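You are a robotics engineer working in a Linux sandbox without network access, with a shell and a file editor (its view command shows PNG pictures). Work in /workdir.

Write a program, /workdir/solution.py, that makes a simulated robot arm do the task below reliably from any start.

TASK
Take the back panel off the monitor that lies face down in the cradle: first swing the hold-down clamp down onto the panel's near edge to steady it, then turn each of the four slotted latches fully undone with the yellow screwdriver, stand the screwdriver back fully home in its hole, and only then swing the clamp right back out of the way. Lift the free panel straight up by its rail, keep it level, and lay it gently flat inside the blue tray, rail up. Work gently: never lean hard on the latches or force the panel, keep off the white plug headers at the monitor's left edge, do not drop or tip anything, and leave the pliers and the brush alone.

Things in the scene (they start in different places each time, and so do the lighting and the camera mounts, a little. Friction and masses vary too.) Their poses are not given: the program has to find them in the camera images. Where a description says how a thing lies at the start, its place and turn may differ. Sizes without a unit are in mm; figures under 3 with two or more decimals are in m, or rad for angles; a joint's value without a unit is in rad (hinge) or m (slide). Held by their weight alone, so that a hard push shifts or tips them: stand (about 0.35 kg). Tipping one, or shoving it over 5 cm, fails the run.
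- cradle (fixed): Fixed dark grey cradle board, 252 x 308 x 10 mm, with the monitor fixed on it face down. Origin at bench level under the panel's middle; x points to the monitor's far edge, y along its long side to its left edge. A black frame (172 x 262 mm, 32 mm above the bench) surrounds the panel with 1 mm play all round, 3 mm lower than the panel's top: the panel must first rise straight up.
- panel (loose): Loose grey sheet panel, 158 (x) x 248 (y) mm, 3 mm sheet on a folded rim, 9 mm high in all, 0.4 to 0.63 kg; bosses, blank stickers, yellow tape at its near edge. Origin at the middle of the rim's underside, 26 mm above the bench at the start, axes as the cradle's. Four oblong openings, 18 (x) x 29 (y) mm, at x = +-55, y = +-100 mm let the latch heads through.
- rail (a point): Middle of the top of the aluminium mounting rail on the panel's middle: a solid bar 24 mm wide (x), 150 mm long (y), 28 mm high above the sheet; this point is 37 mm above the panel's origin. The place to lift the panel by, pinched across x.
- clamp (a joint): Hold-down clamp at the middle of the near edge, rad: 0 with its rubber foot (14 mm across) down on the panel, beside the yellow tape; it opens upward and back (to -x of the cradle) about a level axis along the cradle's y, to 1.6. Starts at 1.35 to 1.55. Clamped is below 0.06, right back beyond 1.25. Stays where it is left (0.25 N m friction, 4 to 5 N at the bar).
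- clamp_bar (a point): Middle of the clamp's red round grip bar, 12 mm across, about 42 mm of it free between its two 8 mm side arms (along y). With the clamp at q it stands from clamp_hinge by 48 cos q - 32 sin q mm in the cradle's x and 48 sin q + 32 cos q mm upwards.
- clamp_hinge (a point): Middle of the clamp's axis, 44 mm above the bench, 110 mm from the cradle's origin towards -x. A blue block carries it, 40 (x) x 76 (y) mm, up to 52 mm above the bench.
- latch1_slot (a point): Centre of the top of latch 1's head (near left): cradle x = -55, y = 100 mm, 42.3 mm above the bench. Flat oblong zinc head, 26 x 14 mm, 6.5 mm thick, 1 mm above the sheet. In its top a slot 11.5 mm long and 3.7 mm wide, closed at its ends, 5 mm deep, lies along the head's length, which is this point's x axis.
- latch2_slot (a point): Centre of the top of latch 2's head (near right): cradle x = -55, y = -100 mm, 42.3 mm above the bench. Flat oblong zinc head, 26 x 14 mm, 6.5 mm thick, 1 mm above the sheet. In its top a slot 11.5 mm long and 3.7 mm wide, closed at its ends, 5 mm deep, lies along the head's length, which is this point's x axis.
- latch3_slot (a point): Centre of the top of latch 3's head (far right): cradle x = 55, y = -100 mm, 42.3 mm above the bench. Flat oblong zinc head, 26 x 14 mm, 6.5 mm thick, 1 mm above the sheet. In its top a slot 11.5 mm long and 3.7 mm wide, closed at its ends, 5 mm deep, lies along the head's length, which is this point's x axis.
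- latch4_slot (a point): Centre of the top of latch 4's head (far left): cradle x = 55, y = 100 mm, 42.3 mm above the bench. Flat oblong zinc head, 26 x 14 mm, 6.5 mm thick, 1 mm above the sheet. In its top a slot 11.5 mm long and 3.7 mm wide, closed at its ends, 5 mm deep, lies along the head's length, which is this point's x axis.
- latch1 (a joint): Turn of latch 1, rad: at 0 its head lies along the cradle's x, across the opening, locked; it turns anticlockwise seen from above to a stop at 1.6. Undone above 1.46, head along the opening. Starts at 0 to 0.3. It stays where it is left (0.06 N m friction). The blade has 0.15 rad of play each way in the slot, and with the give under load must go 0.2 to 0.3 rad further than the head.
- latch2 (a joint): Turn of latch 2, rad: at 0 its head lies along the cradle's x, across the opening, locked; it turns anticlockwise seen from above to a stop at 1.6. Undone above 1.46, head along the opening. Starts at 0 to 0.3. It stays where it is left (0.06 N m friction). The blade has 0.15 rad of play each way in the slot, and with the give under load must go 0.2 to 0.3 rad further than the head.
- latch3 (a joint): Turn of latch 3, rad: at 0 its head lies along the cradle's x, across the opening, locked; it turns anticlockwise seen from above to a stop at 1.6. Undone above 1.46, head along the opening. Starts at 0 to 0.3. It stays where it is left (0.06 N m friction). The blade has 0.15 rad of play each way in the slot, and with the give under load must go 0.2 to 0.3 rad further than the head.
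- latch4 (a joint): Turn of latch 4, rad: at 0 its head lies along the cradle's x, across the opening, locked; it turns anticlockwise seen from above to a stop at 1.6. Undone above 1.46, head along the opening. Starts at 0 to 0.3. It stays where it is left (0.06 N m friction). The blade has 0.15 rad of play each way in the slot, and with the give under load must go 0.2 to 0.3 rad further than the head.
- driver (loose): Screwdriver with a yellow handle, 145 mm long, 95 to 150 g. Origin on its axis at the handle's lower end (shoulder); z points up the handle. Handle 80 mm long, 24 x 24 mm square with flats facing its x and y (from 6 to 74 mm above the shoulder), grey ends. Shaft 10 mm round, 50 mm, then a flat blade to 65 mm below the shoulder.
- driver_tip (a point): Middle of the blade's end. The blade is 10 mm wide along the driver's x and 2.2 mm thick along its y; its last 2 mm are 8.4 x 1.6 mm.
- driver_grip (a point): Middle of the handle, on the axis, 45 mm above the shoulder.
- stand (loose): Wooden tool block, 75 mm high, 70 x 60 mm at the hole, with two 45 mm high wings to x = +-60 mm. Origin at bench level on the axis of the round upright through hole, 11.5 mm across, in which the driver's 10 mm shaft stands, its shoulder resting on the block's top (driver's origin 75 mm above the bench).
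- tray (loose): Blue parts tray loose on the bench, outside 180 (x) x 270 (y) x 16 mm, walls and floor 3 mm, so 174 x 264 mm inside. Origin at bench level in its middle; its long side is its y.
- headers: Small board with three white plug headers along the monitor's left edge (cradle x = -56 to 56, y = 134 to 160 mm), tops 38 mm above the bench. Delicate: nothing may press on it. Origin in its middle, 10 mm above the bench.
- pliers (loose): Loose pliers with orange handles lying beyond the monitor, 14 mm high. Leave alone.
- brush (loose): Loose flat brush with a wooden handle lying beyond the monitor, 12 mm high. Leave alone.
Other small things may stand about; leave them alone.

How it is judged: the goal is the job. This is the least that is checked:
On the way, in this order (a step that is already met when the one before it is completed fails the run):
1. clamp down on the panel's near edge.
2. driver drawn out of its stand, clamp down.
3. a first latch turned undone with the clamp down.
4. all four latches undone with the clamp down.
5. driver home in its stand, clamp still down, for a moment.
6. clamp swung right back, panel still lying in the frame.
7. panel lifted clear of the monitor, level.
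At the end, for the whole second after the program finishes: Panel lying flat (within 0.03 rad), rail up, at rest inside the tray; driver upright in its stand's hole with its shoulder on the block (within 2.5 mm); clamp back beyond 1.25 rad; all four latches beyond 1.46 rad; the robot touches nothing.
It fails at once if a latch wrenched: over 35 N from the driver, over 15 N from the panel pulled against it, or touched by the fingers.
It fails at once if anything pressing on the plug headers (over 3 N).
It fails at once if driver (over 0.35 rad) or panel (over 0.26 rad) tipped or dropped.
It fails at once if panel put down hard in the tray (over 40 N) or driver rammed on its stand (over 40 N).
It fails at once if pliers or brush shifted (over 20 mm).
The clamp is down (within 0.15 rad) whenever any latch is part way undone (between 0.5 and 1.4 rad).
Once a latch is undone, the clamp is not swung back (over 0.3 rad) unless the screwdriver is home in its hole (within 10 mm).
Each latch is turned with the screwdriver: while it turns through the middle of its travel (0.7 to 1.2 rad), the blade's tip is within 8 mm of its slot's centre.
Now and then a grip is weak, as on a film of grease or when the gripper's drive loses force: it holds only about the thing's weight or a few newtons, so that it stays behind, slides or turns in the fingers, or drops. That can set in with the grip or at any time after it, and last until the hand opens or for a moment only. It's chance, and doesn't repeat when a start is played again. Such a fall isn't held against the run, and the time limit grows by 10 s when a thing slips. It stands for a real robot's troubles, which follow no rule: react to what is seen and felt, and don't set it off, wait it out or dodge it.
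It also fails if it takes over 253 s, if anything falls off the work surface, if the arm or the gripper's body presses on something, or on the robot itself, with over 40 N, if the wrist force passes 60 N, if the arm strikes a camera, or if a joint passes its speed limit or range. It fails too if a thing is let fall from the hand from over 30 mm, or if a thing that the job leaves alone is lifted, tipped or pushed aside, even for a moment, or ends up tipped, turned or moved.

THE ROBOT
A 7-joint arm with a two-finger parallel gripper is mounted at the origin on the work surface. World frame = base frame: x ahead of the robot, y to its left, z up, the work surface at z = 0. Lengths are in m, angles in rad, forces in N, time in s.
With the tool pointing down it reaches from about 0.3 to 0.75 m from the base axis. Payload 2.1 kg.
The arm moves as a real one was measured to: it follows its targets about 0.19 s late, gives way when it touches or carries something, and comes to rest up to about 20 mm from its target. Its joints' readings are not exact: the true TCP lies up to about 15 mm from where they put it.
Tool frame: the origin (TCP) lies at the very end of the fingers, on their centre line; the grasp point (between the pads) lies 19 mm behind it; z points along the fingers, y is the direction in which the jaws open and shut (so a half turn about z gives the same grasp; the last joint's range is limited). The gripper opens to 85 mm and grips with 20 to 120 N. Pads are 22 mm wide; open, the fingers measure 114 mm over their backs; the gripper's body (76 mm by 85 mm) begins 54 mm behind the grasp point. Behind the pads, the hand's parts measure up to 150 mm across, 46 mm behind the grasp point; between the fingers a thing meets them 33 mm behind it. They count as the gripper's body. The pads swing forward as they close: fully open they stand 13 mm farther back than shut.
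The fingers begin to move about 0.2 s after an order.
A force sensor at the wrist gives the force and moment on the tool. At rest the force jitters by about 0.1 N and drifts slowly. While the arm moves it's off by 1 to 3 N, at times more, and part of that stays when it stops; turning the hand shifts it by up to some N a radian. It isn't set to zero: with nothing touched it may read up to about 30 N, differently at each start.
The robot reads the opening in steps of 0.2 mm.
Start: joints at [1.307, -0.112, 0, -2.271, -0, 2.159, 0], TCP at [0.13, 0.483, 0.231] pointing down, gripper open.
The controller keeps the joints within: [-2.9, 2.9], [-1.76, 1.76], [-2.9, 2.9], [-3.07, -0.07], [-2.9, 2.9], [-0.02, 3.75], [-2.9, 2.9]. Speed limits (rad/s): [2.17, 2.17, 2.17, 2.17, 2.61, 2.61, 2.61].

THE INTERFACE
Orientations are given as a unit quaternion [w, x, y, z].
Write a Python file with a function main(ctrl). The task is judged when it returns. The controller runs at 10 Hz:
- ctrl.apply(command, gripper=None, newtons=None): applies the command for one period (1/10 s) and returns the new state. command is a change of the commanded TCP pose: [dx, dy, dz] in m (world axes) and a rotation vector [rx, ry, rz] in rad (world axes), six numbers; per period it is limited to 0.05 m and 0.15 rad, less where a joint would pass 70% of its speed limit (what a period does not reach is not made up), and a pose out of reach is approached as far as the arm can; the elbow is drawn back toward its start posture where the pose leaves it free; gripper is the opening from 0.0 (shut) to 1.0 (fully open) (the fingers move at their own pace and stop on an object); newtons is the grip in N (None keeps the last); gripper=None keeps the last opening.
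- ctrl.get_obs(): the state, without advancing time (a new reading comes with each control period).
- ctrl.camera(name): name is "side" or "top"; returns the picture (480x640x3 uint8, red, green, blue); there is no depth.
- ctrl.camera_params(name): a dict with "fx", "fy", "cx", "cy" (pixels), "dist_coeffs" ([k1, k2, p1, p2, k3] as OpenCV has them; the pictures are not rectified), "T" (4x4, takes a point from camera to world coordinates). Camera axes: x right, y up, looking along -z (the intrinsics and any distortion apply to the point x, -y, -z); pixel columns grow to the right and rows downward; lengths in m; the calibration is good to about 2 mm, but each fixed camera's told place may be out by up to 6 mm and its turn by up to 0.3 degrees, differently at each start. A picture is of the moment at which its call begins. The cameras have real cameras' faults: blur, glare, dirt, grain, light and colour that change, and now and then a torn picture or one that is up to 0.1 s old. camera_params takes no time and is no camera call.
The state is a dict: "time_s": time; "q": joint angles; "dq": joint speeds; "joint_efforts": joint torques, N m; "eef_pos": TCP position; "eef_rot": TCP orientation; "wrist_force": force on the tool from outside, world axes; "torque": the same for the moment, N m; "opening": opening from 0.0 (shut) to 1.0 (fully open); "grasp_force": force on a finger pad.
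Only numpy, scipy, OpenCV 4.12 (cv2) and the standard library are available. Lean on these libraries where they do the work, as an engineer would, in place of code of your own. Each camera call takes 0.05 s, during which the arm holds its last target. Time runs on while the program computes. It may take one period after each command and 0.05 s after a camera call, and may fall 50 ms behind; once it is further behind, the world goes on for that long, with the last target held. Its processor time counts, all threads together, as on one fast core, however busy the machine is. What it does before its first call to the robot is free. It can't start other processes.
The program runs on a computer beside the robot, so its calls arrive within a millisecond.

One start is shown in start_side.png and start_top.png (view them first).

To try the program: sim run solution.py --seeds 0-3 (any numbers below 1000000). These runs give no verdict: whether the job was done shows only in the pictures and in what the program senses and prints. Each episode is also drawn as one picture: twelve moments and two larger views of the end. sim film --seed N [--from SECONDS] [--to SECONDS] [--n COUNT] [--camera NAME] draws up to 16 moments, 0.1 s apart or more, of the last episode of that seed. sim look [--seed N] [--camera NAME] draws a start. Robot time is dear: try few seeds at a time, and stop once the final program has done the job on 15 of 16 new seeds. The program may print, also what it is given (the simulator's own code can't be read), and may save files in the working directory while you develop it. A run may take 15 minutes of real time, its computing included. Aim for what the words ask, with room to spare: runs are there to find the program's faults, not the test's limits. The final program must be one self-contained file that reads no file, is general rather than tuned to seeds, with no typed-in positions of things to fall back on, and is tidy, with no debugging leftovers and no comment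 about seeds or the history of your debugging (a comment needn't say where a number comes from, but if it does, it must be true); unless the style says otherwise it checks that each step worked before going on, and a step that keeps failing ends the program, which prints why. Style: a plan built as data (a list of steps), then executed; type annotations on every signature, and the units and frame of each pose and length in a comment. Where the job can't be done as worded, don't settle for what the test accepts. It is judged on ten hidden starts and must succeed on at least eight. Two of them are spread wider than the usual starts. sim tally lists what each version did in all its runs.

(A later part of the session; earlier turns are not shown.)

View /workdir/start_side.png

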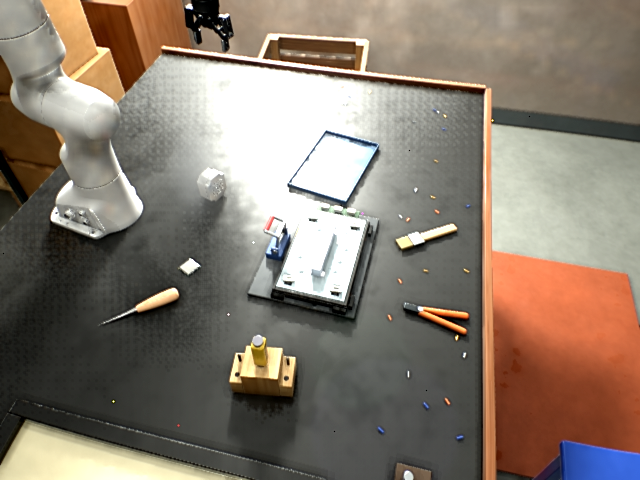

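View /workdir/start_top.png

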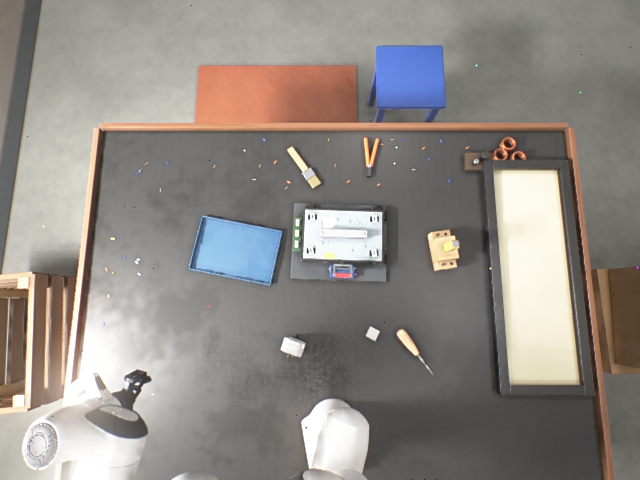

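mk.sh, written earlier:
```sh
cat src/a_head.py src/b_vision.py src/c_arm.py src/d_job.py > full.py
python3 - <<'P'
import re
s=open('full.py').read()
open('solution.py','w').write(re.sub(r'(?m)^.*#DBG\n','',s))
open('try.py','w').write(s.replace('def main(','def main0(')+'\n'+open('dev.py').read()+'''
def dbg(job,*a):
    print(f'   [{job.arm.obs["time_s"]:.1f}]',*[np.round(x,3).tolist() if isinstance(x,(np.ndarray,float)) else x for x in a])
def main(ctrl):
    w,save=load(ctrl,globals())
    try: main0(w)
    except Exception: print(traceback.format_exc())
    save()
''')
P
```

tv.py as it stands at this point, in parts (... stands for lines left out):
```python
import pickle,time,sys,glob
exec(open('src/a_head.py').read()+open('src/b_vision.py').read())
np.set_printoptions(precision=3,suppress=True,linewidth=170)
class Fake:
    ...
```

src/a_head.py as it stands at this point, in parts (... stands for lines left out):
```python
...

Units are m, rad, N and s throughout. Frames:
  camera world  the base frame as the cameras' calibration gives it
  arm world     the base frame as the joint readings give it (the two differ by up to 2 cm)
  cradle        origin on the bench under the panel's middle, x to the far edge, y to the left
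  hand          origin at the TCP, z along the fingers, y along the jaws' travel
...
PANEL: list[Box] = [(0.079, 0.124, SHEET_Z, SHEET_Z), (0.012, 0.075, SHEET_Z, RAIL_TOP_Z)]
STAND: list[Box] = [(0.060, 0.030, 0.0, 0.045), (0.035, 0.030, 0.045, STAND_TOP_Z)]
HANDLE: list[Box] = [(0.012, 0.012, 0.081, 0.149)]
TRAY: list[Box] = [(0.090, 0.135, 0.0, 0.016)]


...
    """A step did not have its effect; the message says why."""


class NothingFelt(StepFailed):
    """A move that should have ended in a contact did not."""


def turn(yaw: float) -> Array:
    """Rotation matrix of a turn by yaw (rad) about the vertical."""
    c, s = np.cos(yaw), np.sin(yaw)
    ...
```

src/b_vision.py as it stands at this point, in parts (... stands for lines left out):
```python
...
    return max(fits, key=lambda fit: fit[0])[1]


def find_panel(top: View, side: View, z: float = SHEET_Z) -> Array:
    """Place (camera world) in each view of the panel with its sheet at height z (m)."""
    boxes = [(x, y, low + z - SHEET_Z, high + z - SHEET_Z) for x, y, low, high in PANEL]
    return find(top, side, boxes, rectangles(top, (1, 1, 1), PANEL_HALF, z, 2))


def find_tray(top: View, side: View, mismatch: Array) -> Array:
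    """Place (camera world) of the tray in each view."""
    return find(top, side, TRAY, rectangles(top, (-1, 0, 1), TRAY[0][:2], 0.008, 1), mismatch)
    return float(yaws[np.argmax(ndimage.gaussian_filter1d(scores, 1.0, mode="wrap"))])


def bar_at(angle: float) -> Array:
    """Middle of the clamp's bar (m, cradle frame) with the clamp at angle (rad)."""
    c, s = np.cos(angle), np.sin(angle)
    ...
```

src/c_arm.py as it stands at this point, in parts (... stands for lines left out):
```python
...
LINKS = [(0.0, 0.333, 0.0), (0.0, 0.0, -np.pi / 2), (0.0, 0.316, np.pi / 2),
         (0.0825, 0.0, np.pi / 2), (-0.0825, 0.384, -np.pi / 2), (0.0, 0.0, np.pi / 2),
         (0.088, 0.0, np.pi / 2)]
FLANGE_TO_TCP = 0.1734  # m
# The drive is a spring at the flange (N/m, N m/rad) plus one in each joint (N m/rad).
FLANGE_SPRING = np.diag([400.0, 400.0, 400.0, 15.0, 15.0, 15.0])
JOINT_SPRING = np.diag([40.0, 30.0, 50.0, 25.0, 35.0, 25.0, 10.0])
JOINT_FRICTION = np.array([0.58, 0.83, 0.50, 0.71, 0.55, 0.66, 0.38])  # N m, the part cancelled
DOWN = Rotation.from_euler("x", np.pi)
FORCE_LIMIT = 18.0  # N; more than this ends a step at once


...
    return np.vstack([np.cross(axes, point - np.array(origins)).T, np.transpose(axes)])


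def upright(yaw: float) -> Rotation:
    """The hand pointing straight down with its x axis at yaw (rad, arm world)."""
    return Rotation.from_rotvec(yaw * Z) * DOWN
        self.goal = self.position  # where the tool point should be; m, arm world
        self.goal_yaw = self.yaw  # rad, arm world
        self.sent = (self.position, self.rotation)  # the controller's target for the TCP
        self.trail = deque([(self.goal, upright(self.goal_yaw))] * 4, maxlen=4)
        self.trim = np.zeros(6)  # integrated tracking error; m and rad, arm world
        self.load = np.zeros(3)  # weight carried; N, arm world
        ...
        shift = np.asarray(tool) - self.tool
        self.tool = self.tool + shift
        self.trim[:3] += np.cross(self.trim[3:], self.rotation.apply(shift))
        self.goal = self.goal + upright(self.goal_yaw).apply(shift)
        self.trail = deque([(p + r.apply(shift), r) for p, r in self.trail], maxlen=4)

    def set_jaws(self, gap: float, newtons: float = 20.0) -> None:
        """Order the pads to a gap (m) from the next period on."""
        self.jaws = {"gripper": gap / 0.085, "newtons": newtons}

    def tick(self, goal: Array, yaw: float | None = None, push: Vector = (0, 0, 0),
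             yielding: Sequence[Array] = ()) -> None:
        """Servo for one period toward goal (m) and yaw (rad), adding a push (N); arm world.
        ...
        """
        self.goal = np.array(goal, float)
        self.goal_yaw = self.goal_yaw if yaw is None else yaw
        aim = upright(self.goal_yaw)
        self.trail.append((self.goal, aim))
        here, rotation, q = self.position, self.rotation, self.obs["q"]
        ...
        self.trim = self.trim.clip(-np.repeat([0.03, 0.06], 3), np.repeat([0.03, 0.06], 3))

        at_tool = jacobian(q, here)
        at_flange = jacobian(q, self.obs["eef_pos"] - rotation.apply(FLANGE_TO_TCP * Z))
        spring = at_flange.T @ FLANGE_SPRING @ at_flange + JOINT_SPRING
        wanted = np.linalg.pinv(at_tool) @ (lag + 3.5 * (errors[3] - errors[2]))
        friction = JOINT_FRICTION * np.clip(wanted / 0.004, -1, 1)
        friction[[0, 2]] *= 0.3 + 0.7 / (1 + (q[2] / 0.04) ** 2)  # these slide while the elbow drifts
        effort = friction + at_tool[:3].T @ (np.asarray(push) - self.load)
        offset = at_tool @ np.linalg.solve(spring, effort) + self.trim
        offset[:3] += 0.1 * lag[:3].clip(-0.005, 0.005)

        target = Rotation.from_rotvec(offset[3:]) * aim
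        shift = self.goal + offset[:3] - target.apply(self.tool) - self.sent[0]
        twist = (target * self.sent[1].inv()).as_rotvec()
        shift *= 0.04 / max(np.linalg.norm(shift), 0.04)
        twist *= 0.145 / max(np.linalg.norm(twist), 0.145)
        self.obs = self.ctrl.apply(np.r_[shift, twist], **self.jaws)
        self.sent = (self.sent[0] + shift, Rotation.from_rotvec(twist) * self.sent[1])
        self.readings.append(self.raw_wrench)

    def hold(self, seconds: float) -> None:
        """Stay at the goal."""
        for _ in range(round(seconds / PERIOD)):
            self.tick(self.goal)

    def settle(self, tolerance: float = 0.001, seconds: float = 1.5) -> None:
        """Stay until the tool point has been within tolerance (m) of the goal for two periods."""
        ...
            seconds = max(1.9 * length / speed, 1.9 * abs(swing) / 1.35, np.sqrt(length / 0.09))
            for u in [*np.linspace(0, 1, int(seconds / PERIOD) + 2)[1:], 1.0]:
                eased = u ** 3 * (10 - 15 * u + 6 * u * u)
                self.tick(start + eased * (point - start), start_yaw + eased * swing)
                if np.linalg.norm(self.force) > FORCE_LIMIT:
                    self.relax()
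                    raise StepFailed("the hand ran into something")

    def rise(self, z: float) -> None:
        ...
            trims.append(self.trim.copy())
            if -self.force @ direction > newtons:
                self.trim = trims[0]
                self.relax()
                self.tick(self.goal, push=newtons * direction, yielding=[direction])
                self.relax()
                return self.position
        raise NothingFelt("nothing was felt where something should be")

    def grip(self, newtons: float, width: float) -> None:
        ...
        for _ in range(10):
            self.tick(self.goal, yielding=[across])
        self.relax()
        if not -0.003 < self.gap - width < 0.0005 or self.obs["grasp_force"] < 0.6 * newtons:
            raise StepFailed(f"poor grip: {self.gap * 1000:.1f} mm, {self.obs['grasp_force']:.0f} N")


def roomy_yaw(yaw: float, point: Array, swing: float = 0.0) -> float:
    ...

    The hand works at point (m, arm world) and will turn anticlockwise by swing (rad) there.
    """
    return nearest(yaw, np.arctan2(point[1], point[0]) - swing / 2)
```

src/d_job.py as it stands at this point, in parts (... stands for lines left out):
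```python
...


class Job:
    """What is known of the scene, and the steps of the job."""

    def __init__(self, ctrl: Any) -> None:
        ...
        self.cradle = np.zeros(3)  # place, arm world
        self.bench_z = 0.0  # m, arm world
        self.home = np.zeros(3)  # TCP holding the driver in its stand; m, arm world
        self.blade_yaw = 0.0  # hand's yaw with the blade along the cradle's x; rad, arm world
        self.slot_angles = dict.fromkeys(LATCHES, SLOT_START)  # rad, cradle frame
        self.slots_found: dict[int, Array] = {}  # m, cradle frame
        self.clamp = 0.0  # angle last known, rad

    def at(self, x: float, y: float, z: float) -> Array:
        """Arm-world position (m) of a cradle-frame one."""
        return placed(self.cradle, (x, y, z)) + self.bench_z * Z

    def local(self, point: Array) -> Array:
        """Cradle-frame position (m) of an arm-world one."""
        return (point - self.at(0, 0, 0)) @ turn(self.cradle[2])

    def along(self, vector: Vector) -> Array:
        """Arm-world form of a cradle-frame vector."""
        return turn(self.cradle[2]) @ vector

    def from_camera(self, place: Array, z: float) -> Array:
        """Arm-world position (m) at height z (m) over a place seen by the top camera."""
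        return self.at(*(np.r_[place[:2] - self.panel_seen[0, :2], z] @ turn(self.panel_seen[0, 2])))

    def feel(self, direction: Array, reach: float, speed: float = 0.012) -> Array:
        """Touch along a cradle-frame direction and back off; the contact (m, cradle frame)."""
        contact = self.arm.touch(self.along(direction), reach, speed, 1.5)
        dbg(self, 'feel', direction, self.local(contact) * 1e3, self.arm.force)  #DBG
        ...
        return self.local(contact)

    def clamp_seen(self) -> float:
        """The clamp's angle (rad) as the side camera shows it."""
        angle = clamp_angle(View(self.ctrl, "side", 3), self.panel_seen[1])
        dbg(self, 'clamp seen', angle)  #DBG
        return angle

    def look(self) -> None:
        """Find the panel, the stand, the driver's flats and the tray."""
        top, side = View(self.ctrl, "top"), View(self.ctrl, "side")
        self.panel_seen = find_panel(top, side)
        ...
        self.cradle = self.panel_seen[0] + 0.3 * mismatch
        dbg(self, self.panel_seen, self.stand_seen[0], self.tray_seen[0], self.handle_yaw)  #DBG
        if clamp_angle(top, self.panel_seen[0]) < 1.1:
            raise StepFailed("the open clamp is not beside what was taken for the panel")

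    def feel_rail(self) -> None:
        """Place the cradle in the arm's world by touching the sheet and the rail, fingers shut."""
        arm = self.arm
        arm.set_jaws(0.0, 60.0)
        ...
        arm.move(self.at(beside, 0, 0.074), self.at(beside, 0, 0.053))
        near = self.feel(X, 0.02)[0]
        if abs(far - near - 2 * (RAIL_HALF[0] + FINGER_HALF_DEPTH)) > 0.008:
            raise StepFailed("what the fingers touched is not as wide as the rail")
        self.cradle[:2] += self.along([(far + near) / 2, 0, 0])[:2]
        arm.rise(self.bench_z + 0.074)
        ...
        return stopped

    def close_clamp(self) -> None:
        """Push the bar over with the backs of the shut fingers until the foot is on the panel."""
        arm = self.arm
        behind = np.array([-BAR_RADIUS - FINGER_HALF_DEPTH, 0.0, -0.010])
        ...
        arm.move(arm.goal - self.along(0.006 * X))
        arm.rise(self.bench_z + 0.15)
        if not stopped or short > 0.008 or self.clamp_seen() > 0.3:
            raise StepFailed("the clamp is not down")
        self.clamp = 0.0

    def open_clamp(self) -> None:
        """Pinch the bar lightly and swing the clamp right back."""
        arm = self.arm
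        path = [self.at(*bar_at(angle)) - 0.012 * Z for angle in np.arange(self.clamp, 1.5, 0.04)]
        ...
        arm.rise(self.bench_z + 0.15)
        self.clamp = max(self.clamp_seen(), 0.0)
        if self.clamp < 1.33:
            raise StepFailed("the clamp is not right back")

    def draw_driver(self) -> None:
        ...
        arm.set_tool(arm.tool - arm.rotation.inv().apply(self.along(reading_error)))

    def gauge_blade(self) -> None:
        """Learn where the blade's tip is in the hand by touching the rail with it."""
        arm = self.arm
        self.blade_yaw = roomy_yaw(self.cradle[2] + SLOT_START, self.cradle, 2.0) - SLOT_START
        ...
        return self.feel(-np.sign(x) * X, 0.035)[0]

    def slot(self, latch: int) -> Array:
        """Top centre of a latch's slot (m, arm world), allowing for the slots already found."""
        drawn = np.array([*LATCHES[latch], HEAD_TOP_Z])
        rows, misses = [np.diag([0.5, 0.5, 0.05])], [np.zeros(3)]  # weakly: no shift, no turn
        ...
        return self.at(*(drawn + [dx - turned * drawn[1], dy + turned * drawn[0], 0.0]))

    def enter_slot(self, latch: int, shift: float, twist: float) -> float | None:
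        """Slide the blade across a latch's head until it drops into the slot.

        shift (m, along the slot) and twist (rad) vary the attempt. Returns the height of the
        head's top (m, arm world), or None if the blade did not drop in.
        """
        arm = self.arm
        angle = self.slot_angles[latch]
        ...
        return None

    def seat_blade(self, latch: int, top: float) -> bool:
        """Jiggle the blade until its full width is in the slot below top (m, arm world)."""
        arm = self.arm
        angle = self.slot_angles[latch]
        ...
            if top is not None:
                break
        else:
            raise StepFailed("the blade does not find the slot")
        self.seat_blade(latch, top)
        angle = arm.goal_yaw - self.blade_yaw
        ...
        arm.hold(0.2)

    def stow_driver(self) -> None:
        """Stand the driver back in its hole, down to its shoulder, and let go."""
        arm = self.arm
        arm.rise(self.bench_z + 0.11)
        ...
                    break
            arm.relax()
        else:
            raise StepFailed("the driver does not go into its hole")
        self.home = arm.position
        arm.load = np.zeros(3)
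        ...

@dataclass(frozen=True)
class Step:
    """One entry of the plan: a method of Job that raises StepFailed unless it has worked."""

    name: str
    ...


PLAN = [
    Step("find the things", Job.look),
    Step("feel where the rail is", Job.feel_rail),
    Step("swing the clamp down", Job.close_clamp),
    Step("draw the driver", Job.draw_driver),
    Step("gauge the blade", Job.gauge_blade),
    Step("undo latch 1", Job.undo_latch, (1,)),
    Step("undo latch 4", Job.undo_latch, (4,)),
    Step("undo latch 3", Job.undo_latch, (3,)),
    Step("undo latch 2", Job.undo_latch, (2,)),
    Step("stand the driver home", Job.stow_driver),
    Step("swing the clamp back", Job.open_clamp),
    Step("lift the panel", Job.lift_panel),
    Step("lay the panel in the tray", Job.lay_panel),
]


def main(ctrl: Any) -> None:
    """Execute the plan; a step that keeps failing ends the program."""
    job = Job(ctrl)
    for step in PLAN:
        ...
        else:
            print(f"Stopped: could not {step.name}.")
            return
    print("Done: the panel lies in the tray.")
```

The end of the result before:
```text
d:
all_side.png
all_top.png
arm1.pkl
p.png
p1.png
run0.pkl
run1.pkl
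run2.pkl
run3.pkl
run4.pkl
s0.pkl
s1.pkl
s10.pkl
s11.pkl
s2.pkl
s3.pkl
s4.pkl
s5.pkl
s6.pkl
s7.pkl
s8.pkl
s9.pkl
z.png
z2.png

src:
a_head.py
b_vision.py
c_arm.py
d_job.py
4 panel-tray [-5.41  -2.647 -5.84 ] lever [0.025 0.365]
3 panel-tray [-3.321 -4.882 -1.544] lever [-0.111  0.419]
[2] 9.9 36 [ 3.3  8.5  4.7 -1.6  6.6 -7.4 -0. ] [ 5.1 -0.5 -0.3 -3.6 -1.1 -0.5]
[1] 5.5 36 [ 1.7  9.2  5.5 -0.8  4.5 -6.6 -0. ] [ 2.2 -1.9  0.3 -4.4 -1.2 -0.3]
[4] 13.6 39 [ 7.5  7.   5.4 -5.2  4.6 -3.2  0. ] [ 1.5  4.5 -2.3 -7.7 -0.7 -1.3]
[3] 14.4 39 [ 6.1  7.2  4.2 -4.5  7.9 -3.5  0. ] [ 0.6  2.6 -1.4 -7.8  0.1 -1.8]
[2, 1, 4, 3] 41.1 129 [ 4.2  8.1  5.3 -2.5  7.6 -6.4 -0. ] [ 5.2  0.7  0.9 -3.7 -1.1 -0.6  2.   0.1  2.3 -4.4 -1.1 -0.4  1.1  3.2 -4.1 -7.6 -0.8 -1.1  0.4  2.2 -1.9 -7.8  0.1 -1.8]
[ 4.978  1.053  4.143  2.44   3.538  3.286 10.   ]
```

```bash
cd /workdir; python3 - <<'E'
s=open('src/a_head.py').read()
s=s.replace('''def turn(yaw''','''class Slipped(StepFailed):
    """The thing in the hand is no longer held as it was; it has to be gripped afresh."""


class GaveUp(Exception):
    """A step kept failing."""


def turn(yaw''',1).replace('''class NothingFelt(StepFailed):
    """A move that should have ended in a contact did not."""


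''','').replace("the base frame as the joint readings give it (the two differ by up to 2 cm)","the base frame as the joint readings give it (the two differ by a centimetre or so)")
s=s.replace('''TRAY: list''','''OUT_OF_HAND: list[Box] = [(0.012, 0.012, 0.006, 0.034), (0.005, 0.0, -BLADE_REACH, 0.0)]  # driver
TRAY: list''')
open('src/a_head.py','w').write(s)

s=open('src/b_vision.py').read()
a=s.index('def find_panel'); b=s.index('def find_tray')
s=s[:a]+'''def panel_at(z: float) -> list[Box]:
    """The panel's shape with the top of its sheet at height z (m)."""
    return [(x, y, low + z - SHEET_Z, high + z - SHEET_Z) for x, y, low, high in PANEL]


def find_panel(top: View, side: View) -> Array:
    """Place (camera world) in each view of the panel lying in its frame."""
    return find(top, side, PANEL, rectangles(top, (1, 1, 1), PANEL_HALF, SHEET_Z, 2))


def find_loose_panel(top: View, side: View, mismatch: Array) -> tuple[Array, float]:
    """Place (camera world, top view) of the panel wherever it lies, and its sheet's height (m)."""
    fits = []
    for guess in rectangles(top, (1, 0, 0), PANEL_HALF, 0.025, 2):
        for z in np.arange(0.010, 0.055, 0.004):
            place, score = fit_edges(top, panel_at(z), guess)
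            edges = edges_from(side, panel_at(z), place)
            fits.append((score + edge_score(side, edges, place + mismatch, 3), place, z))
    if not fits:
        raise StepFailed("the panel is not to be seen within reach")
    return max(fits, key=lambda fit: fit[0])[1:]


'''+s[b:]
s=s.replace('''def bar_at(''','''def fit_held_driver(view: View, shoulder: Array, yaw: float) -> Array:
    """How a held driver has moved between the pads: sideways (m), up (m) and tilt (rad).

    shoulder (m, camera world) is where its shoulder should be, and the pads' plane is the upright
    one at yaw (rad). A positive tilt takes the tip the same way as a positive move sideways.
    """
    place = np.r_[shoulder[:2], yaw]
    edges = visible_edges(OUT_OF_HAND, (view.eye - shoulder) @ turn(yaw), 0.015)

    def misfit(move: Array, blur: int) -> float:
        """Minus the edge score for a move in mm, mm and hundredths of a radian."""
        moved = edges @ Rotation.from_rotvec(0.01 * move[2] * Y).as_matrix()
        return -edge_score(view, moved + [move[0] / 1000, 0, shoulder[2] + move[1] / 1000], place, blur)

    grid = itertools.product(range(-21, 22, 3), range(-33, 13, 3), range(-32, 33, 4))
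    move = np.array(min((m for m in grid if abs(m[0] - 0.5 * m[2]) < 10), key=lambda m: misfit(m, 3)))
    for blur in (3, 1):
        move = optimize.minimize(misfit, move, (blur,), "Nelder-Mead",
                                 options={"initial_simplex": move + np.vstack([np.zeros(3), np.eye(3)]),
                                          "xatol": 0.1, "fatol": 0.01}).x
    return move * [0.001, 0.001, 0.01]


def bar_at(''')
open('src/b_vision.py','w').write(s)

s=open('src/c_arm.py').read()
s=s.replace('''FLANGE_TO_TCP =''','''# True minus read joint angles (rad), fitted to touches of known geometry.
JOINT_OFFSETS = np.array([0.0042, 0.0081, 0.0053, -0.0025, 0.0076, -0.0064, 0.0])
FLANGE_TO_TCP =''')
a=s.index('def upright'); b=s.index('    @property\n    def yaw')
s=s[:a]+'''def azimuth(point: Array) -> float:
    """Bearing (rad) of a point (m, arm world) from the base axis."""
    return float(np.arctan2(point[1], point[0]))


class Arm:
    """Servos a tool point of the downward-pointing hand, cancelling the arm's sag and friction."""

    def __init__(self, ctrl: Any) -> None:
        self.ctrl = ctrl
        self.read(ctrl.get_obs())
        self.tool = np.zeros(3)  # the point that is servoed; m, hand frame
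        self.lean = 0.0  # of the hand about its y axis, rad
        self.goal = self.position  # where the tool point should be; m, arm world
        self.goal_yaw = self.yaw  # rad, arm world
        # The controller's target for the TCP, in its own uncorrected terms.
        self.sent = (self.obs["eef_pos"], Rotation.from_quat(self.obs["eef_rot"], scalar_first=True))
        self.trail = deque([(self.goal, self.aim)] * 4, maxlen=4)
        self.trim = np.zeros(6)  # integrated tracking error; m and rad, arm world
        self.weight = 0.0  # of the thing carried, N
        self.readings = deque([self.raw_wrench], maxlen=4)
        self.zero = self.raw_wrench
        self.jaws: dict[str, float] = {}
        self.held: tuple[float, float] | None = None  # gap (m) and force (N) of a watched grip

    def read(self, obs: dict[str, Any]) -> None:
        """Take in a new state and correct its TCP pose (arm world) for the joints' offsets."""
        self.obs = obs
        self.correction = jacobian(obs["q"], obs["eef_pos"]) @ JOINT_OFFSETS
        self.tcp = obs["eef_pos"] + self.correction[:3]
        self.rotation = (Rotation.from_rotvec(self.correction[3:])
                         * Rotation.from_quat(obs["eef_rot"], scalar_first=True))

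    @property
    def aim(self) -> Rotation:
        """The orientation the hand should have, arm world."""
        return Rotation.from_euler("ZXY", [self.goal_yaw, np.pi, self.lean])

    @property
    def position(self) -> Array:
        """The tool point; m, arm world."""
        return self.tcp + self.rotation.apply(self.tool)

'''+s[b:]
s=s.replace('DOWN = Rotation.from_euler("x", np.pi)\n','').replace("aim = upright(self.goal_yaw)","aim = self.aim").replace("upright(self.goal_yaw)","self.aim")
s=s.replace('self.obs["eef_pos"] - rotation.apply(FLANGE','self.tcp - rotation.apply(FLANGE').replace("(np.asarray(push) - self.load)","(push + self.weight * Z)")
s=s.replace('''        shift = self.goal + offset[:3] - target.apply(self.tool) - self.sent[0]
        twist = (target * self.sent[1].inv()).as_rotvec()
''','''        shift = self.goal + offset[:3] - target.apply(self.tool) - self.correction[:3] - self.sent[0]
        twist = (Rotation.from_rotvec(-self.correction[3:]) * target * self.sent[1].inv()).as_rotvec()
''').replace("self.obs = self.ctrl.apply(np.r_[shift, twist], **self.jaws)","self.read(self.ctrl.apply(np.r_[shift, twist], **self.jaws))")
s=s.replace('''        self.readings.append(self.raw_wrench)
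''','''        self.readings.append(self.raw_wrench)
        if self.held and (abs(self.gap - self.held[0]) > 0.003
                          or self.obs["grasp_force"] < 0.4 * self.held[1]):
            self.held = None
            raise Slipped(f"the grip gave way ({self.gap * 1000:.1f} mm, "
                          f"{self.obs['grasp_force']:.0f} N)")
''')
s=s.replace('''"newtons": newtons}
''','''"newtons": newtons}
        self.held = None
''')
a=s.index('    def move(');b=s.index('            for u in')
s=s[:a]+'''    def move(self, *points: Array, yaw: float | None = None, lean: float | None = None,
             speed: float = 0.3) -> None:
        """Move freely to each point (m, arm world); the first leg turns to yaw and lean (rad)."""
        for point in points:
            start, start_yaw, start_lean = self.goal, self.goal_yaw, self.lean
            swing = 0.0 if yaw is None else yaw - start_yaw
            sway = 0.0 if lean is None else lean - start_lean
            spin = max(abs(swing), abs(swing - azimuth(point) + azimuth(start)), 3 * abs(sway))
            length = np.linalg.norm(point - start)
            seconds = max(1.9 * length / speed, 1.9 * spin / 1.35, np.sqrt(length / 0.09))
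'''+s[b:]
s=s.replace('''                self.tick(start + eased * (point''','''                self.lean = start_lean + eased * sway
                self.tick(start + eased * (point''')
s=s.replace('''                    self.relax()
                    raise StepFailed("the hand ran''','''                    raise StepFailed("the hand ran''')
s=s.replace('''        raise NothingFelt("nothing was felt where something should be")''','''        raise (Slipped if self.held else StepFailed)("nothing was felt where something should be")''')
s=s.replace('''        if not -0.003 < self.gap - width < 0.0005 or self.obs["grasp_force"] < 0.6 * newtons:
            raise StepFailed(f"poor grip: {self.gap * 1000:.1f} mm, {self.obs['grasp_force']:.0f} N")
''','''        if not -0.004 < self.gap - width < 0.001 or self.obs["grasp_force"] < 0.6 * newtons:
            raise StepFailed(f"poor grip ({self.gap * 1000:.1f} mm, {self.obs['grasp_force']:.0f} N)")
        self.held = (self.gap, newtons)

    def let_go(self, gap: float) -> None:
        """Open the jaws to gap (m), standing still."""
        self.set_jaws(gap)
        self.weight = 0.0
        self.hold(0.7)
''')
s=s.replace("np.arctan2(point[1], point[0]) - swing / 2","azimuth(point) - swing / 2")
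open('src/c_arm.py','w').write(s)
E
cat > src/d_job.py <<'E'
# ---------------------------------------------------------------------------- the job

FINGER_HALF_WIDTH = 0.011  # m, along the hand's x
FINGER_HALF_DEPTH = 0.012  # of the shut fingertips; m, along the hand's y
PANEL_PLAY = 0.001  # a touch slides the panel this far in its frame, m
BAR_RADIUS = 0.006  # m
HANDLE_HOLD = 0.035  # TCP above the driver's shoulder, m
TIP = (HANDLE_HOLD + BLADE_REACH) * Z  # the blade's tip in a perfect grip; m, hand frame
RAIL_HOLD = 0.006  # TCP above the sheet when it grips the rail, m
SHEET_IN_TRAY_Z = 0.012  # m above the bench
SLOT_START = 0.15  # middle of the range of angles a latch starts in, rad
SEATED = 0.0038  # depth beyond which the blade's full width is in a slot, m
TRAVEL_Z = 0.185  # of the TCP, clear of the standing driver; m above the bench
# Ways to look for a slot, in order: shift along it (m) and twist of the blade (rad).
SWEEPS = [(0.0, 0.0), (-0.002, 0.06), (0.002, -0.06), (-0.004, -0.06), (0.004, 0.06)]


class Job:
    """What is known of the scene, and the steps of the job."""

    def __init__(self, ctrl: Any) -> None:
        self.ctrl = ctrl
        self.arm = Arm(ctrl)
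        self.park = self.arm.position  # out of both cameras' way; m, arm world
        self.attempt = 0  # of the running step, from 0
        self.panel_seen = np.zeros((2, 3))  # place in the top and the side view, camera world
        self.stand_seen = np.zeros((2, 3))  # likewise
        self.tray_seen = np.zeros((2, 3))  # likewise
        self.mismatch = np.zeros(3)  # side view's places minus the top view's
        self.cradle = np.zeros(3)  # place, arm world
        self.bench_z = 0.0  # m, arm world
        self.clamp = 0.0  # angle last known, rad
        self.hole: Array | None = None  # the blade's tip with the driver home; m, arm world
        self.handle_yaw = 0.0  # hand's yaw on the standing driver's flats; rad, arm world
        self.crosswise = False  # whether the blade lies along the hand's y instead of its x
        self.blade_yaw = 0.0  # hand's yaw with the blade along the cradle's x; rad, arm world
        self.slot_angles = dict.fromkeys(LATCHES, SLOT_START)  # rad, cradle frame
        self.slots_found: dict[int, Array] = {}  # m, cradle frame

    def at(self, x: float, y: float, z: float) -> Array:
        """Arm-world position (m) of a cradle-frame one."""
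        return placed(self.cradle, (x, y, z)) + self.bench_z * Z

    def local(self, point: Array) -> Array:
        """Cradle-frame position (m) of an arm-world one."""
        return (point - self.at(0, 0, 0)) @ turn(self.cradle[2])

    def along(self, vector: Vector) -> Array:
        """Arm-world form of a cradle-frame vector."""
        return turn(self.cradle[2]) @ vector

    def from_camera(self, place: Array, z: float) -> Array:
        """Arm-world position (m) at height z (m) over a place seen by the top camera."""
        return np.r_[place[:2] - self.panel_seen[0, :2], z] + self.at(0, 0, 0)

    def feel(self, direction: Array, reach: float, speed: float = 0.012) -> Array:
        """Touch along a cradle-frame direction and back off; the contact (m, cradle frame)."""
        contact = self.arm.touch(self.along(direction), reach, speed, 1.6)
        dbg(self, 'feel', direction, self.local(contact) * 1e3, self.arm.force)  #DBG
        self.arm.move(contact - 0.004 * self.along(direction))
        return self.local(contact)

    def feel_rail_from(self, x: float, y: float, reach: float, speed: float = 0.012) -> Array:
        """Come down beside the rail at x, y and touch it; the contact. All in m, cradle frame."""
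        self.arm.rise(self.bench_z + 0.072)
        self.arm.move(self.at(x, y, 0.072), self.at(x, y, 0.054))
        return self.feel(-Y if y > RAIL_HALF[1] else -np.sign(x) * X, reach, speed)

    def clamp_seen(self) -> float:
        """The clamp's angle (rad) as the side camera shows it."""
        angle = clamp_angle(View(self.ctrl, "side", 3), self.panel_seen[1])
        dbg(self, 'clamp seen', angle)  #DBG
        return angle

    def look(self) -> None:
        """Find the panel, the stand, the driver's flats and the tray."""
        top, side = View(self.ctrl, "top"), View(self.ctrl, "side")
        self.panel_seen = find_panel(top, side)
        self.mismatch = (self.panel_seen[1] - self.panel_seen[0]) * [1, 1, 0]
        self.stand_seen = find_stand(top, side, self.mismatch)
        self.tray_seen = find_tray(top, side, self.mismatch)
        self.handle_yaw = handle_yaw((top, side), self.stand_seen)
        self.cradle = self.panel_seen[0] + 0.3 * self.mismatch
        dbg(self, self.panel_seen, self.stand_seen[0], self.tray_seen[0], self.handle_yaw)  #DBG
        if max(clamp_angle(view, place) for view, place in zip((top, side), self.panel_seen)) < 1.1:
            raise StepFailed("the open clamp is not beside what was taken for the panel")

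    def feel_rail(self) -> None:
        """Place the cradle in the arm's world by touching the sheet and the rail, fingers shut."""
        arm = self.arm
        arm.set_jaws(0.0, 60.0)
        arm.rise(TRAVEL_Z)
        arm.move(self.at(0.047, 0, TRAVEL_Z), self.at(0.047, 0, 0.062),
                 yaw=roomy_yaw(self.cradle[2] + np.pi / 2, self.cradle), speed=0.4)
        height = self.feel(-Z, 0.05, 0.018)[2] - SHEET_Z
        if abs(height) > 0.018:
            raise StepFailed("the fingers did not come down on the sheet")
        self.bench_z += height
        arm.move(self.at(0.047, 0, 0.054))
        far = self.feel(-X, 0.05, 0.018)[0]
        span = 2 * (RAIL_HALF[0] + FINGER_HALF_DEPTH - PANEL_PLAY)
        near = self.feel_rail_from(far - span - 0.011, 0, 0.022)[0]
        if abs(far - near - span) > 0.005:
            raise StepFailed("what the fingers touched is not as wide as the rail")
        self.cradle[:2] += self.along((far + near) / 2 * X)[:2]
        end = self.feel_rail_from(0, 0.108, 0.045, 0.018)[1]
        self.cradle[:2] += self.along((end - RAIL_HALF[1] - FINGER_HALF_WIDTH + PANEL_PLAY) * Y)[:2]
        dbg(self, 'cradle', (self.cradle - self.panel_seen[0]) * 1e3, self.bench_z * 1e3)  #DBG

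    def reach_clamp(self, point: Array, gap: float) -> None:
        """Come down on a point (m, cradle frame) with the jaws across the bar, gap (m) open."""
        arm = self.arm
        arm.set_jaws(gap, 60.0)
        arm.hold(0.4)
        arm.rise(self.bench_z + 0.125)
        arm.move(np.r_[self.at(*point)[:2], arm.goal[2]], self.at(*point),
                 yaw=roomy_yaw(self.cradle[2] + np.pi / 2, self.cradle))
        arm.hold(0.4)
        arm.tare()

    def swing_clamp(self, path: Sequence[Array], newtons: float) -> bool:
        """Follow a path (m, cradle frame) against the clamp's friction; True if newtons stop it."""
        arm = self.arm
        trim, push, stopped = arm.trim.copy(), np.zeros(3), False
        way = np.sign(path[-1][0] - path[0][0])
        for point in [*path, *path[-1:] * 5]:
            push += 0.5 * (-0.6 * arm.force - push)
            arm.tick(self.at(*point), push=push)
            stopped = np.linalg.norm(arm.force) > newtons
            if stopped or way * (path[-1] - self.local(arm.position))[0] < 0.002:
                break
        dbg(self, 'clamp', stopped, self.local(arm.position) * 1e3, arm.force)  #DBG
        arm.trim = trim
        arm.relax()
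        arm.hold(0.3)
        return stopped

    def close_clamp(self) -> None:
        """Push the bar over with the backs of the shut fingers until the foot is on the panel."""
        arm = self.arm
        behind = np.array([-BAR_RADIUS - FINGER_HALF_DEPTH, 0.0, -0.010])
        path = [bar_at(angle) + behind for angle in np.arange(1.55, 0.0, -0.04)]
        path += [path[-1] + travel * X for travel in np.arange(0.001, 0.02, 0.001)]
        self.reach_clamp(path[0] - 0.006 * X, 0.0)
        stopped = self.swing_clamp(path, 15.0)
        short = (bar_at(0.0) + behind - self.local(arm.position))[0]
        arm.move(arm.goal - self.along(0.006 * X))
        arm.rise(self.bench_z + 0.15)
        if not stopped or (short > 0.003 and self.clamp_seen() > 0.15):
            raise StepFailed("the clamp is not down")

    def open_clamp(self) -> None:
        """Pinch the bar lightly and swing the clamp right back."""
        arm = self.arm
        if self.attempt:
            arm.let_go(0.02)
            arm.rise(self.bench_z + 0.15)
            self.clamp = float(np.clip(self.clamp_seen(), 0.0, 1.4))
        path = [bar_at(angle) - 0.012 * Z for angle in np.arange(self.clamp, 1.52, 0.04)]
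        self.reach_clamp(path[0], 0.028 if self.clamp < 0.8 else 0.022)
        arm.grip(20.0, 2 * BAR_RADIUS)
        dbg(self, 'grip', arm.gap * 1e3, arm.obs['grasp_force'], arm.force, self.local(arm.position) * 1e3)  #DBG
        self.swing_clamp(path, 22.0)
        arm.let_go(0.02)
        arm.rise(self.bench_z + 0.15)
        if self.clamp_seen() < 1.32:
            raise StepFailed("the clamp is not right back")

    def draw_driver(self) -> None:
        """Grip the driver's handle, see that the grip holds, and draw it out of the stand."""
        arm = self.arm
        if self.hole is None:
            self.hole = self.from_camera(self.stand_seen[0], STAND_TOP_Z - BLADE_REACH)
        if self.attempt and arm.gap > 0.025:  # the jaws met the handle's corners
            self.handle_yaw += 0.3 * self.attempt * (-1) ** self.attempt
        self.handle_yaw = roomy_yaw(self.handle_yaw, self.hole)
        arm.let_go(0.065)
        arm.set_tool(TIP)
        if np.linalg.norm((arm.goal - self.hole)[:2]) > 0.01:
            arm.rise(self.bench_z + TRAVEL_Z - TIP[2])
        arm.move(np.r_[self.hole[:2], arm.goal[2]], self.hole, yaw=self.handle_yaw, lean=0.0)
        arm.settle()
        arm.tare()
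        arm.grip(100.0, 0.024)
        dbg(self, 'grip', arm.gap * 1e3, arm.obs['grasp_force'], arm.force, (arm.position - self.hole) * 1e3)  #DBG
        gripped = arm.position
        for newtons in (2, 4, 6, 8, 8, 8, 8, 4, 0):  # the load it will bear on the latches, and more
            arm.tick(gripped, push=-newtons * Z, yielding=[Z])
            if arm.position[2] < gripped[2] - 0.003:
                raise StepFailed("the handle slides in the fingers")
        dbg(self, 'proof', (arm.position - gripped) * 1e3)  #DBG
        self.hole = gripped
        arm.weight = 1.2
        arm.move(self.hole + 0.075 * Z, speed=0.07)
        arm.move(self.hole + 0.11 * Z)
        arm.hold(0.3)
        dbg(self, 'lifted', arm.gap * 1e3, arm.force)  #DBG

    def gauge_blade(self) -> None:
        """Learn where the blade's tip is in the hand by touching the rail with it."""
        arm = self.arm

        def shift_tip(error: Array) -> None:
            """Correct the tool point, found to read too far by error (m, cradle frame)."""
            shift = -arm.rotation.inv().apply(self.along(error))
            arm.set_tool(arm.tool + shift)
            self.hole = self.hole + turn(self.handle_yaw) @ (shift * [1, -1, 0])

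        self.blade_yaw = roomy_yaw(self.cradle[2] + self.crosswise * np.pi / 2, self.cradle, 2.0)
        arm.rise(self.bench_z + 0.115)
        arm.move(self.at(0, 0.05, 0.115), self.at(0, 0.05, 0.08), yaw=self.blade_yaw + SLOT_START)
        shift_tip((self.feel(-Z, 0.022)[2] - RAIL_TOP_Z) * Z)
        if abs(arm.tool[2] - TIP[2]) > 0.005:
            raise Slipped("the driver has slid along the fingers")
        far = self.feel_rail_from(0.032, 0.05, 0.027)[0]
        near = self.feel_rail_from(far - 0.043, 0.05, 0.022)[0]
        if far - near < 0.022:
            raise Slipped("the driver gives way to a touch")
        if far - near < 0.0285:
            self.crosswise = not self.crosswise
            raise StepFailed("the blade lies across the way it was taken to")
        shift_tip((far + near) / 2 * X)
        shift_tip((self.feel_rail_from(0, 0.088, 0.024)[1] - RAIL_HALF[1]) * Y)
        dbg(self, 'tool', arm.tool * 1e3, 'width', (far - near) * 1e3)  #DBG

    def slot(self, latch: int) -> Array:
        """Top centre of a latch's slot (m, arm world), allowing for the slots already found."""
        rows, misses = [np.diag([0.5, 0.5, 0.1])], [np.zeros(3)]  # weakly: no shift, no turn
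        for number, found in self.slots_found.items():
            x, y = LATCHES[number]
            rows.append([[1, 0, -y], [0, 1, x]])
            misses.append(found[:2] - (x, y))
        dx, dy, turned = np.linalg.lstsq(np.vstack(rows), np.concatenate(misses), rcond=None)[0]
        x, y = LATCHES[latch]
        return self.at(x + dx - turned * y, y + dy + turned * x, HEAD_TOP_Z)

    def check_blade(self, latch: int, top: float) -> None:
        """Raise Slipped if the blade reads where a latch topped at top (m) cannot let it be."""
        position = self.arm.position
        if position[2] < top - 0.007 or np.linalg.norm((position - self.slot(latch))[:2]) > 0.009:
            raise Slipped("the driver gives way on the latch")

    def enter_slot(self, latch: int, shift: float, twist: float) -> float | None:
        """Slide the blade across a latch's head until it drops into the slot.

        shift (m, along the slot) and twist (rad) vary the attempt. Returns the height of the
        head's top (m, arm world), or None if the blade did not drop in.
        """
        arm = self.arm
        angle = self.slot_angles[latch]
        yaw = self.blade_yaw + angle + twist
        lengthwise, across = self.along(turn(angle) @ X), self.along(turn(angle) @ Y)
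        centre = self.slot(latch) + shift * lengthwise
        start = centre - 0.0035 * across
        arm.rise(self.bench_z + 0.054)
        if self.crosses_clamp_or_rail(start):
            arm.rise(self.bench_z + 0.10)
        arm.move(np.r_[start[:2], arm.goal[2]], start + 0.007 * Z, yaw=yaw)
        arm.settle(0.001, 0.8)
        top = arm.touch(-Z, 0.009, 0.008, 1.5)[2]
        dbg(self, 'land', latch, (self.local(arm.position) - [*LATCHES[latch], HEAD_TOP_Z]) * 1e3, self.local(centre)*1e3-np.r_[LATCHES[latch],HEAD_TOP_Z]*1e3)  #DBG
        if top > centre[2] + 0.003:
            raise Slipped("the driver has slid along the fingers")
        if top < centre[2] - 0.0015:  # it has come down straight into the slot
            return centre[2]
        centre[2] = top
        for i, offset in enumerate(np.arange(-0.0035, 0.005, 0.0003)):
            arm.tick(centre + offset * across, yaw + 0.1 * np.sin(0.7 * i), -4.5 * Z, [Z])
            if arm.position[2] < top - 0.0012:
                dbg(self, 'in', (self.local(arm.position) - [*LATCHES[latch], HEAD_TOP_Z]) * 1e3, arm.force)  #DBG
                return top
        arm.relax()
        return None

    def crosses_clamp_or_rail(self, point: Array) -> bool:
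        """Whether the way to a point (m, arm world) passes over the rail or the lowered clamp."""
        x, y, _ = np.linspace(self.local(self.arm.goal), self.local(point), 40).T
        return bool(np.any((abs(x) < 0.018) & (abs(y) < 0.077) | (x < -0.04) & (abs(y) < 0.04)))

    def seat_blade(self, latch: int, top: float) -> None:
        """Jiggle the blade until its full width is in the slot below top (m, arm world)."""
        arm = self.arm
        angle = self.slot_angles[latch]
        middle = arm.position
        for i in range(40):
            if arm.position[2] < top - SEATED:
                break
            jiggle = [3.5 * np.sin(0.4 * i), -1.5 * np.sin(0.27 * i), -4.5]
            arm.tick(middle, self.blade_yaw + angle + 0.2 * np.sin(0.62 * i),
                     self.along(turn(angle) @ jiggle), [X, Y, Z])
            self.check_blade(latch, top)
        for _ in range(4):
            arm.tick(arm.position, push=-3 * Z, yielding=[X, Y, Z])
            self.check_blade(latch, top)
        dbg(self, 'seated', i, (self.local(arm.position) - [*LATCHES[latch], HEAD_TOP_Z]) * 1e3, (top - arm.position[2]) * 1e3, arm.force)  #DBG

    def undo_latch(self, latch: int) -> None:
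        """Find a latch's slot and turn it up to its stop, following the slot as it goes."""
        arm = self.arm
        tops = (self.enter_slot(latch, shift, twist) for shift, twist in SWEEPS)
        top = next((top for top in tops if top is not None), None)
        if top is None:
            raise Slipped("the blade does not find the slot")
        self.seat_blade(latch, top)
        found = self.local(arm.position)

        def turn_to(angle: float) -> float:
            """Turn the blade for a period to angle (rad, cradle frame); the moment felt, N m."""
            arm.tick(arm.position, self.blade_yaw + angle, -2.5 * Z, [X, Y, Z])
            self.check_blade(latch, top)
            if arm.position[2] > top - 0.001:
                raise StepFailed("the blade came out of the slot")
            return -arm.torque[2]

        # The head lags the blade by play and give, and by more on the blade's narrow end alone.
        angle = arm.goal_yaw - self.blade_yaw
        while angle < (1.87 if arm.position[2] < top - SEATED else 2.15) and arm.obs["q"][6] > -2.8:
            angle += 0.07 if angle < 1.6 else 0.025
            turn_to(angle)
            self.slot_angles[latch] = float(np.clip(angle - 0.4, self.slot_angles[latch], 1.55))
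        loaded = np.mean([turn_to(angle) for _ in range(4)])
        eased = np.mean([turn_to(angle - back) for back in (0.1, 0.17, *[0.2] * 5)][-4:])
        dbg(self, 'turned', angle, loaded - eased, (self.local(arm.position) - [*LATCHES[latch], HEAD_TOP_Z]) * 1e3, (top - arm.position[2]) * 1e3)  #DBG
        arm.relax()
        arm.rise(self.bench_z + 0.056)
        arm.hold(0.2)
        self.slots_found[latch] = found

    def sight_driver(self) -> None:
        """See how a slipped driver sits in the hand, and lean the hand to stand it upright."""
        arm = self.arm
        arm.held = None
        if arm.gap < 0.018:
            raise GaveUp("the driver has fallen out of the hand")
        eye = self.ctrl.camera_params("side")["T"][:3, 3]
        yaw = roomy_yaw(azimuth(self.hole - eye) + np.pi / 2, self.hole)
        arm.set_tool(TIP)
        arm.rise(self.hole[2] + 0.11)
        arm.move(self.hole + 0.11 * Z, yaw=yaw, lean=0.0)
        arm.settle()
        shoulder = arm.position - self.hole + placed(self.stand_seen[1], STAND_TOP_Z * Z)
        sideways, up, tilt = fit_held_driver(View(self.ctrl, "side", 3), shoulder, yaw)
        dbg(self, 'sighted', sideways * 1e3, up * 1e3, tilt)  #DBG
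        arm.set_tool([sideways + BLADE_REACH * np.sin(tilt), 0.0,
                      HANDLE_HOLD - up + BLADE_REACH * np.cos(tilt)])
        arm.move(arm.goal, lean=-tilt)
        self.handle_yaw = yaw

    def stow_driver(self, slipped: bool = False) -> None:
        """Stand the driver back in its hole, down to its shoulder, and let go."""
        arm = self.arm
        arm.held = None
        in_hole = np.linalg.norm((arm.position - self.hole)[:2]) < 0.01 and not self.attempt
        if not (in_hole and arm.position[2] < self.hole[2] + BLADE_REACH):
            if slipped or self.attempt:
                self.sight_driver()
            arm.rise(self.hole[2] + 0.1)
            arm.move(np.r_[self.hole[:2], arm.goal[2]], self.hole + (BLADE_REACH + 0.012) * Z,
                     yaw=self.handle_yaw)
            arm.settle(0.0006)
        for _ in range(4):
            left = arm.touch(-Z, arm.goal[2] - self.hole[2] + 0.04, 0.02, 2.5)[2] - self.hole[2]
            dbg(self, 'stow', (arm.position - self.hole) * 1e3, arm.force)  #DBG
            if left < 0.008 or not self.spiral():
                break
        if arm.gap < 0.018:
            raise GaveUp("the driver has fallen out of the hand")
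        if left >= 0.008:
            raise StepFailed("the driver does not go into its hole")
        self.hole = np.r_[arm.position[:2], self.hole[2]]
        arm.let_go(0.065)
        arm.set_tool(np.zeros(3))
        arm.rise(self.bench_z + TRAVEL_Z)
        arm.move(arm.goal, lean=0.0)

    def spiral(self) -> bool:
        """Press lightly and circle outward; whether the tool point found a way down."""
        arm = self.arm
        middle = arm.position
        for i in range(65):
            arm.tick(middle + (0.001 + 0.00008 * i) * turn(0.55 * i) @ X, push=-3 * Z, yielding=[Z])
            if arm.position[2] < middle[2] - 0.002:
                break
        arm.relax()
        return arm.position[2] < middle[2] - 0.002

    def pick_panel(self, hold: Array, yaw: float) -> None:
        """Grip the rail with the TCP at hold (m, arm world), panel at yaw (rad), and lift it."""
        arm = self.arm
        arm.let_go(0.055)
        arm.rise(self.bench_z + 0.125)
        arm.move(np.r_[hold[:2], arm.goal[2]], hold + 0.012 * Z, yaw=roomy_yaw(yaw + np.pi / 2, hold))
        arm.move(hold, speed=0.03)
        arm.settle()
        arm.tare()
        arm.grip(110.0, 2 * RAIL_HALF[0])
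        dbg(self, 'grip', arm.gap * 1e3, arm.obs['grasp_force'], arm.force, (arm.position - hold) * 1e3)  #DBG
        start = arm.position
        for height in np.arange(0.001, 0.02, 0.001):
            arm.weight = min(5.0, 800 * height)
            arm.tick(start + height * Z)
            if -arm.force[2] > 12.0 or (height > 0.012 and -arm.force[2] < 2.5):
                arm.move(start)
                raise StepFailed("the panel does not come up")
        arm.move(np.r_[start[:2], self.bench_z + 0.141], speed=0.12)
        arm.hold(0.3)
        dbg(self, 'lifted', arm.gap * 1e3, arm.force, arm.torque)  #DBG
        arm.weight = float(np.clip(-arm.force[2], 3.9, 6.3))

    def lift_panel(self) -> None:
        """Lift the panel straight up, off the latches and out of the frame."""
        if self.attempt:
            self.retake_panel()
        else:
            self.pick_panel(self.at(0, 0, SHEET_Z + RAIL_HOLD), self.cradle[2])

    def survey_panel(self) -> tuple[Array, float]:
        """Stand back, empty-handed; the panel's place (camera world) and sheet height (m)."""
        arm = self.arm
        arm.let_go(0.055)
        arm.rise(self.bench_z + TRAVEL_Z)
        arm.move(self.park, speed=0.4)
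        arm.hold(0.2)
        top, side = View(self.ctrl, "top"), View(self.ctrl, "side")
        place, z = find_loose_panel(top, side, self.mismatch)
        self.tray_seen[0] = fit_near(top, TRAY, self.tray_seen[0], 0.003)[0]
        dbg(self, 'panel', place, z, (place - self.tray_seen[0]) * 1e3, (place - self.panel_seen[0]) * 1e3)  #DBG
        return place, z

    def retake_panel(self) -> None:
        """Find the panel where it has come to lie, feel its rail's height and pick it up."""
        arm = self.arm
        place, z = self.survey_panel()
        rail = self.from_camera(place, z + RAIL_TOP_Z - SHEET_Z)
        arm.set_jaws(0.0, 60.0)
        arm.move(np.r_[rail[:2], self.bench_z + TRAVEL_Z], rail + 0.02 * Z,
                 yaw=roomy_yaw(place[2] + np.pi / 2, rail), speed=0.4)
        rail[2] = arm.touch(-Z, 0.04, 0.018)[2]
        arm.rise(rail[2] + 0.01)
        self.pick_panel(rail - (RAIL_TOP_Z - SHEET_Z - RAIL_HOLD) * Z, place[2])

    def lay_panel(self) -> None:
        """Set the panel down in the tray, stand back and see that it lies inside."""
        arm = self.arm
        tray = self.tray_seen[0]
        rest = self.from_camera(tray, SHEET_IN_TRAY_Z + RAIL_HOLD)
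        arm.move(np.r_[rest[:2], arm.goal[2]], rest + 0.04 * Z,
                 yaw=roomy_yaw(tray[2] + np.pi / 2, rest), speed=0.25)
        arm.settle()
        arm.held = None  # from here on, going down is the best answer to a weakening grip
        arm.move(rest + 0.026 * Z, speed=0.03)
        contact = arm.touch(-Z, 0.034, 0.012, 0.6 * arm.weight)
        for _ in range(4):
            arm.tick(contact, push=-(arm.weight + 1.0) * Z, yielding=[Z])
        arm.relax()
        dbg(self, 'down', (contact - rest) * 1e3, arm.force, arm.torque)  #DBG
        place, _ = self.survey_panel()
        tray = self.tray_seen[0]
        corners = placed(place, [(x, y, 0.0) for x in PANEL_HALF[0] * np.array([-1, 1])
                                 for y in PANEL_HALF[1] * np.array([-1, 1])])
        overhang = abs((corners - [tray[0], tray[1], 0.0]) @ turn(tray[2]))[:, :2] - TRAY[0][:2]
        if overhang.max() > -0.002:
            raise Slipped("the panel does not lie inside the tray")


@dataclass(frozen=True)
class Step:
    """One entry of the plan: a method of Job that raises StepFailed unless it has worked."""

    name: str
    action: Callable[..., None]
    arguments: tuple[Any, ...] = ()
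    regrip: tuple[Step, ...] = ()  # what to do after a slip, before the next try
    tries: int = 4


PUT_BACK = Step("put the slipped driver back", Job.stow_driver, (True,))
DRAW = Step("draw the driver", Job.draw_driver)
GAUGE = Step("gauge the blade", Job.gauge_blade, regrip=(PUT_BACK, DRAW))

PLAN = [
    Step("find the things", Job.look),
    Step("feel where the rail is", Job.feel_rail),
    Step("swing the clamp down", Job.close_clamp),
    DRAW,
    GAUGE,
    *[Step(f"undo latch {latch}", Job.undo_latch, (latch,), (PUT_BACK, DRAW, GAUGE))
      for latch in (1, 4, 3, 2)],
    Step("stand the driver home", Job.stow_driver),
    Step("swing the clamp back", Job.open_clamp),
    Step("lift the panel", Job.lift_panel),
    Step("lay the panel in the tray", Job.lay_panel,
         regrip=(Step("pick the panel up again", Job.retake_panel),)),
]


def execute(job: Job, steps: Sequence[Step]) -> None:
    """Do the steps in order, trying each again when it fails."""
    for step in steps:
        for attempt in range(step.tries):
            job.attempt = attempt
            try:
                step.action(job, *step.arguments)
                break
            except StepFailed as failure:
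                print(f"{job.arm.obs['time_s']:.0f} s, {step.name}: {failure}")
                job.arm.relax()
                job.arm.hold(0.3)
                job.arm.tare()
                if attempt == step.tries - 1:
                    raise GaveUp(f"could not {step.name}: {failure}") from failure
                if isinstance(failure, Slipped):
                    execute(job, step.regrip)


def main(ctrl: Any) -> None:
    """Execute the plan; a step that keeps failing ends the program."""
    try:
        execute(Job(ctrl), PLAN)
        print("Done: the panel lies in the tray.")
    except GaveUp as reason:
        print(f"Stopped: {reason}.")
E
sh mk.sh; sim run try.py --seeds 8-11
```

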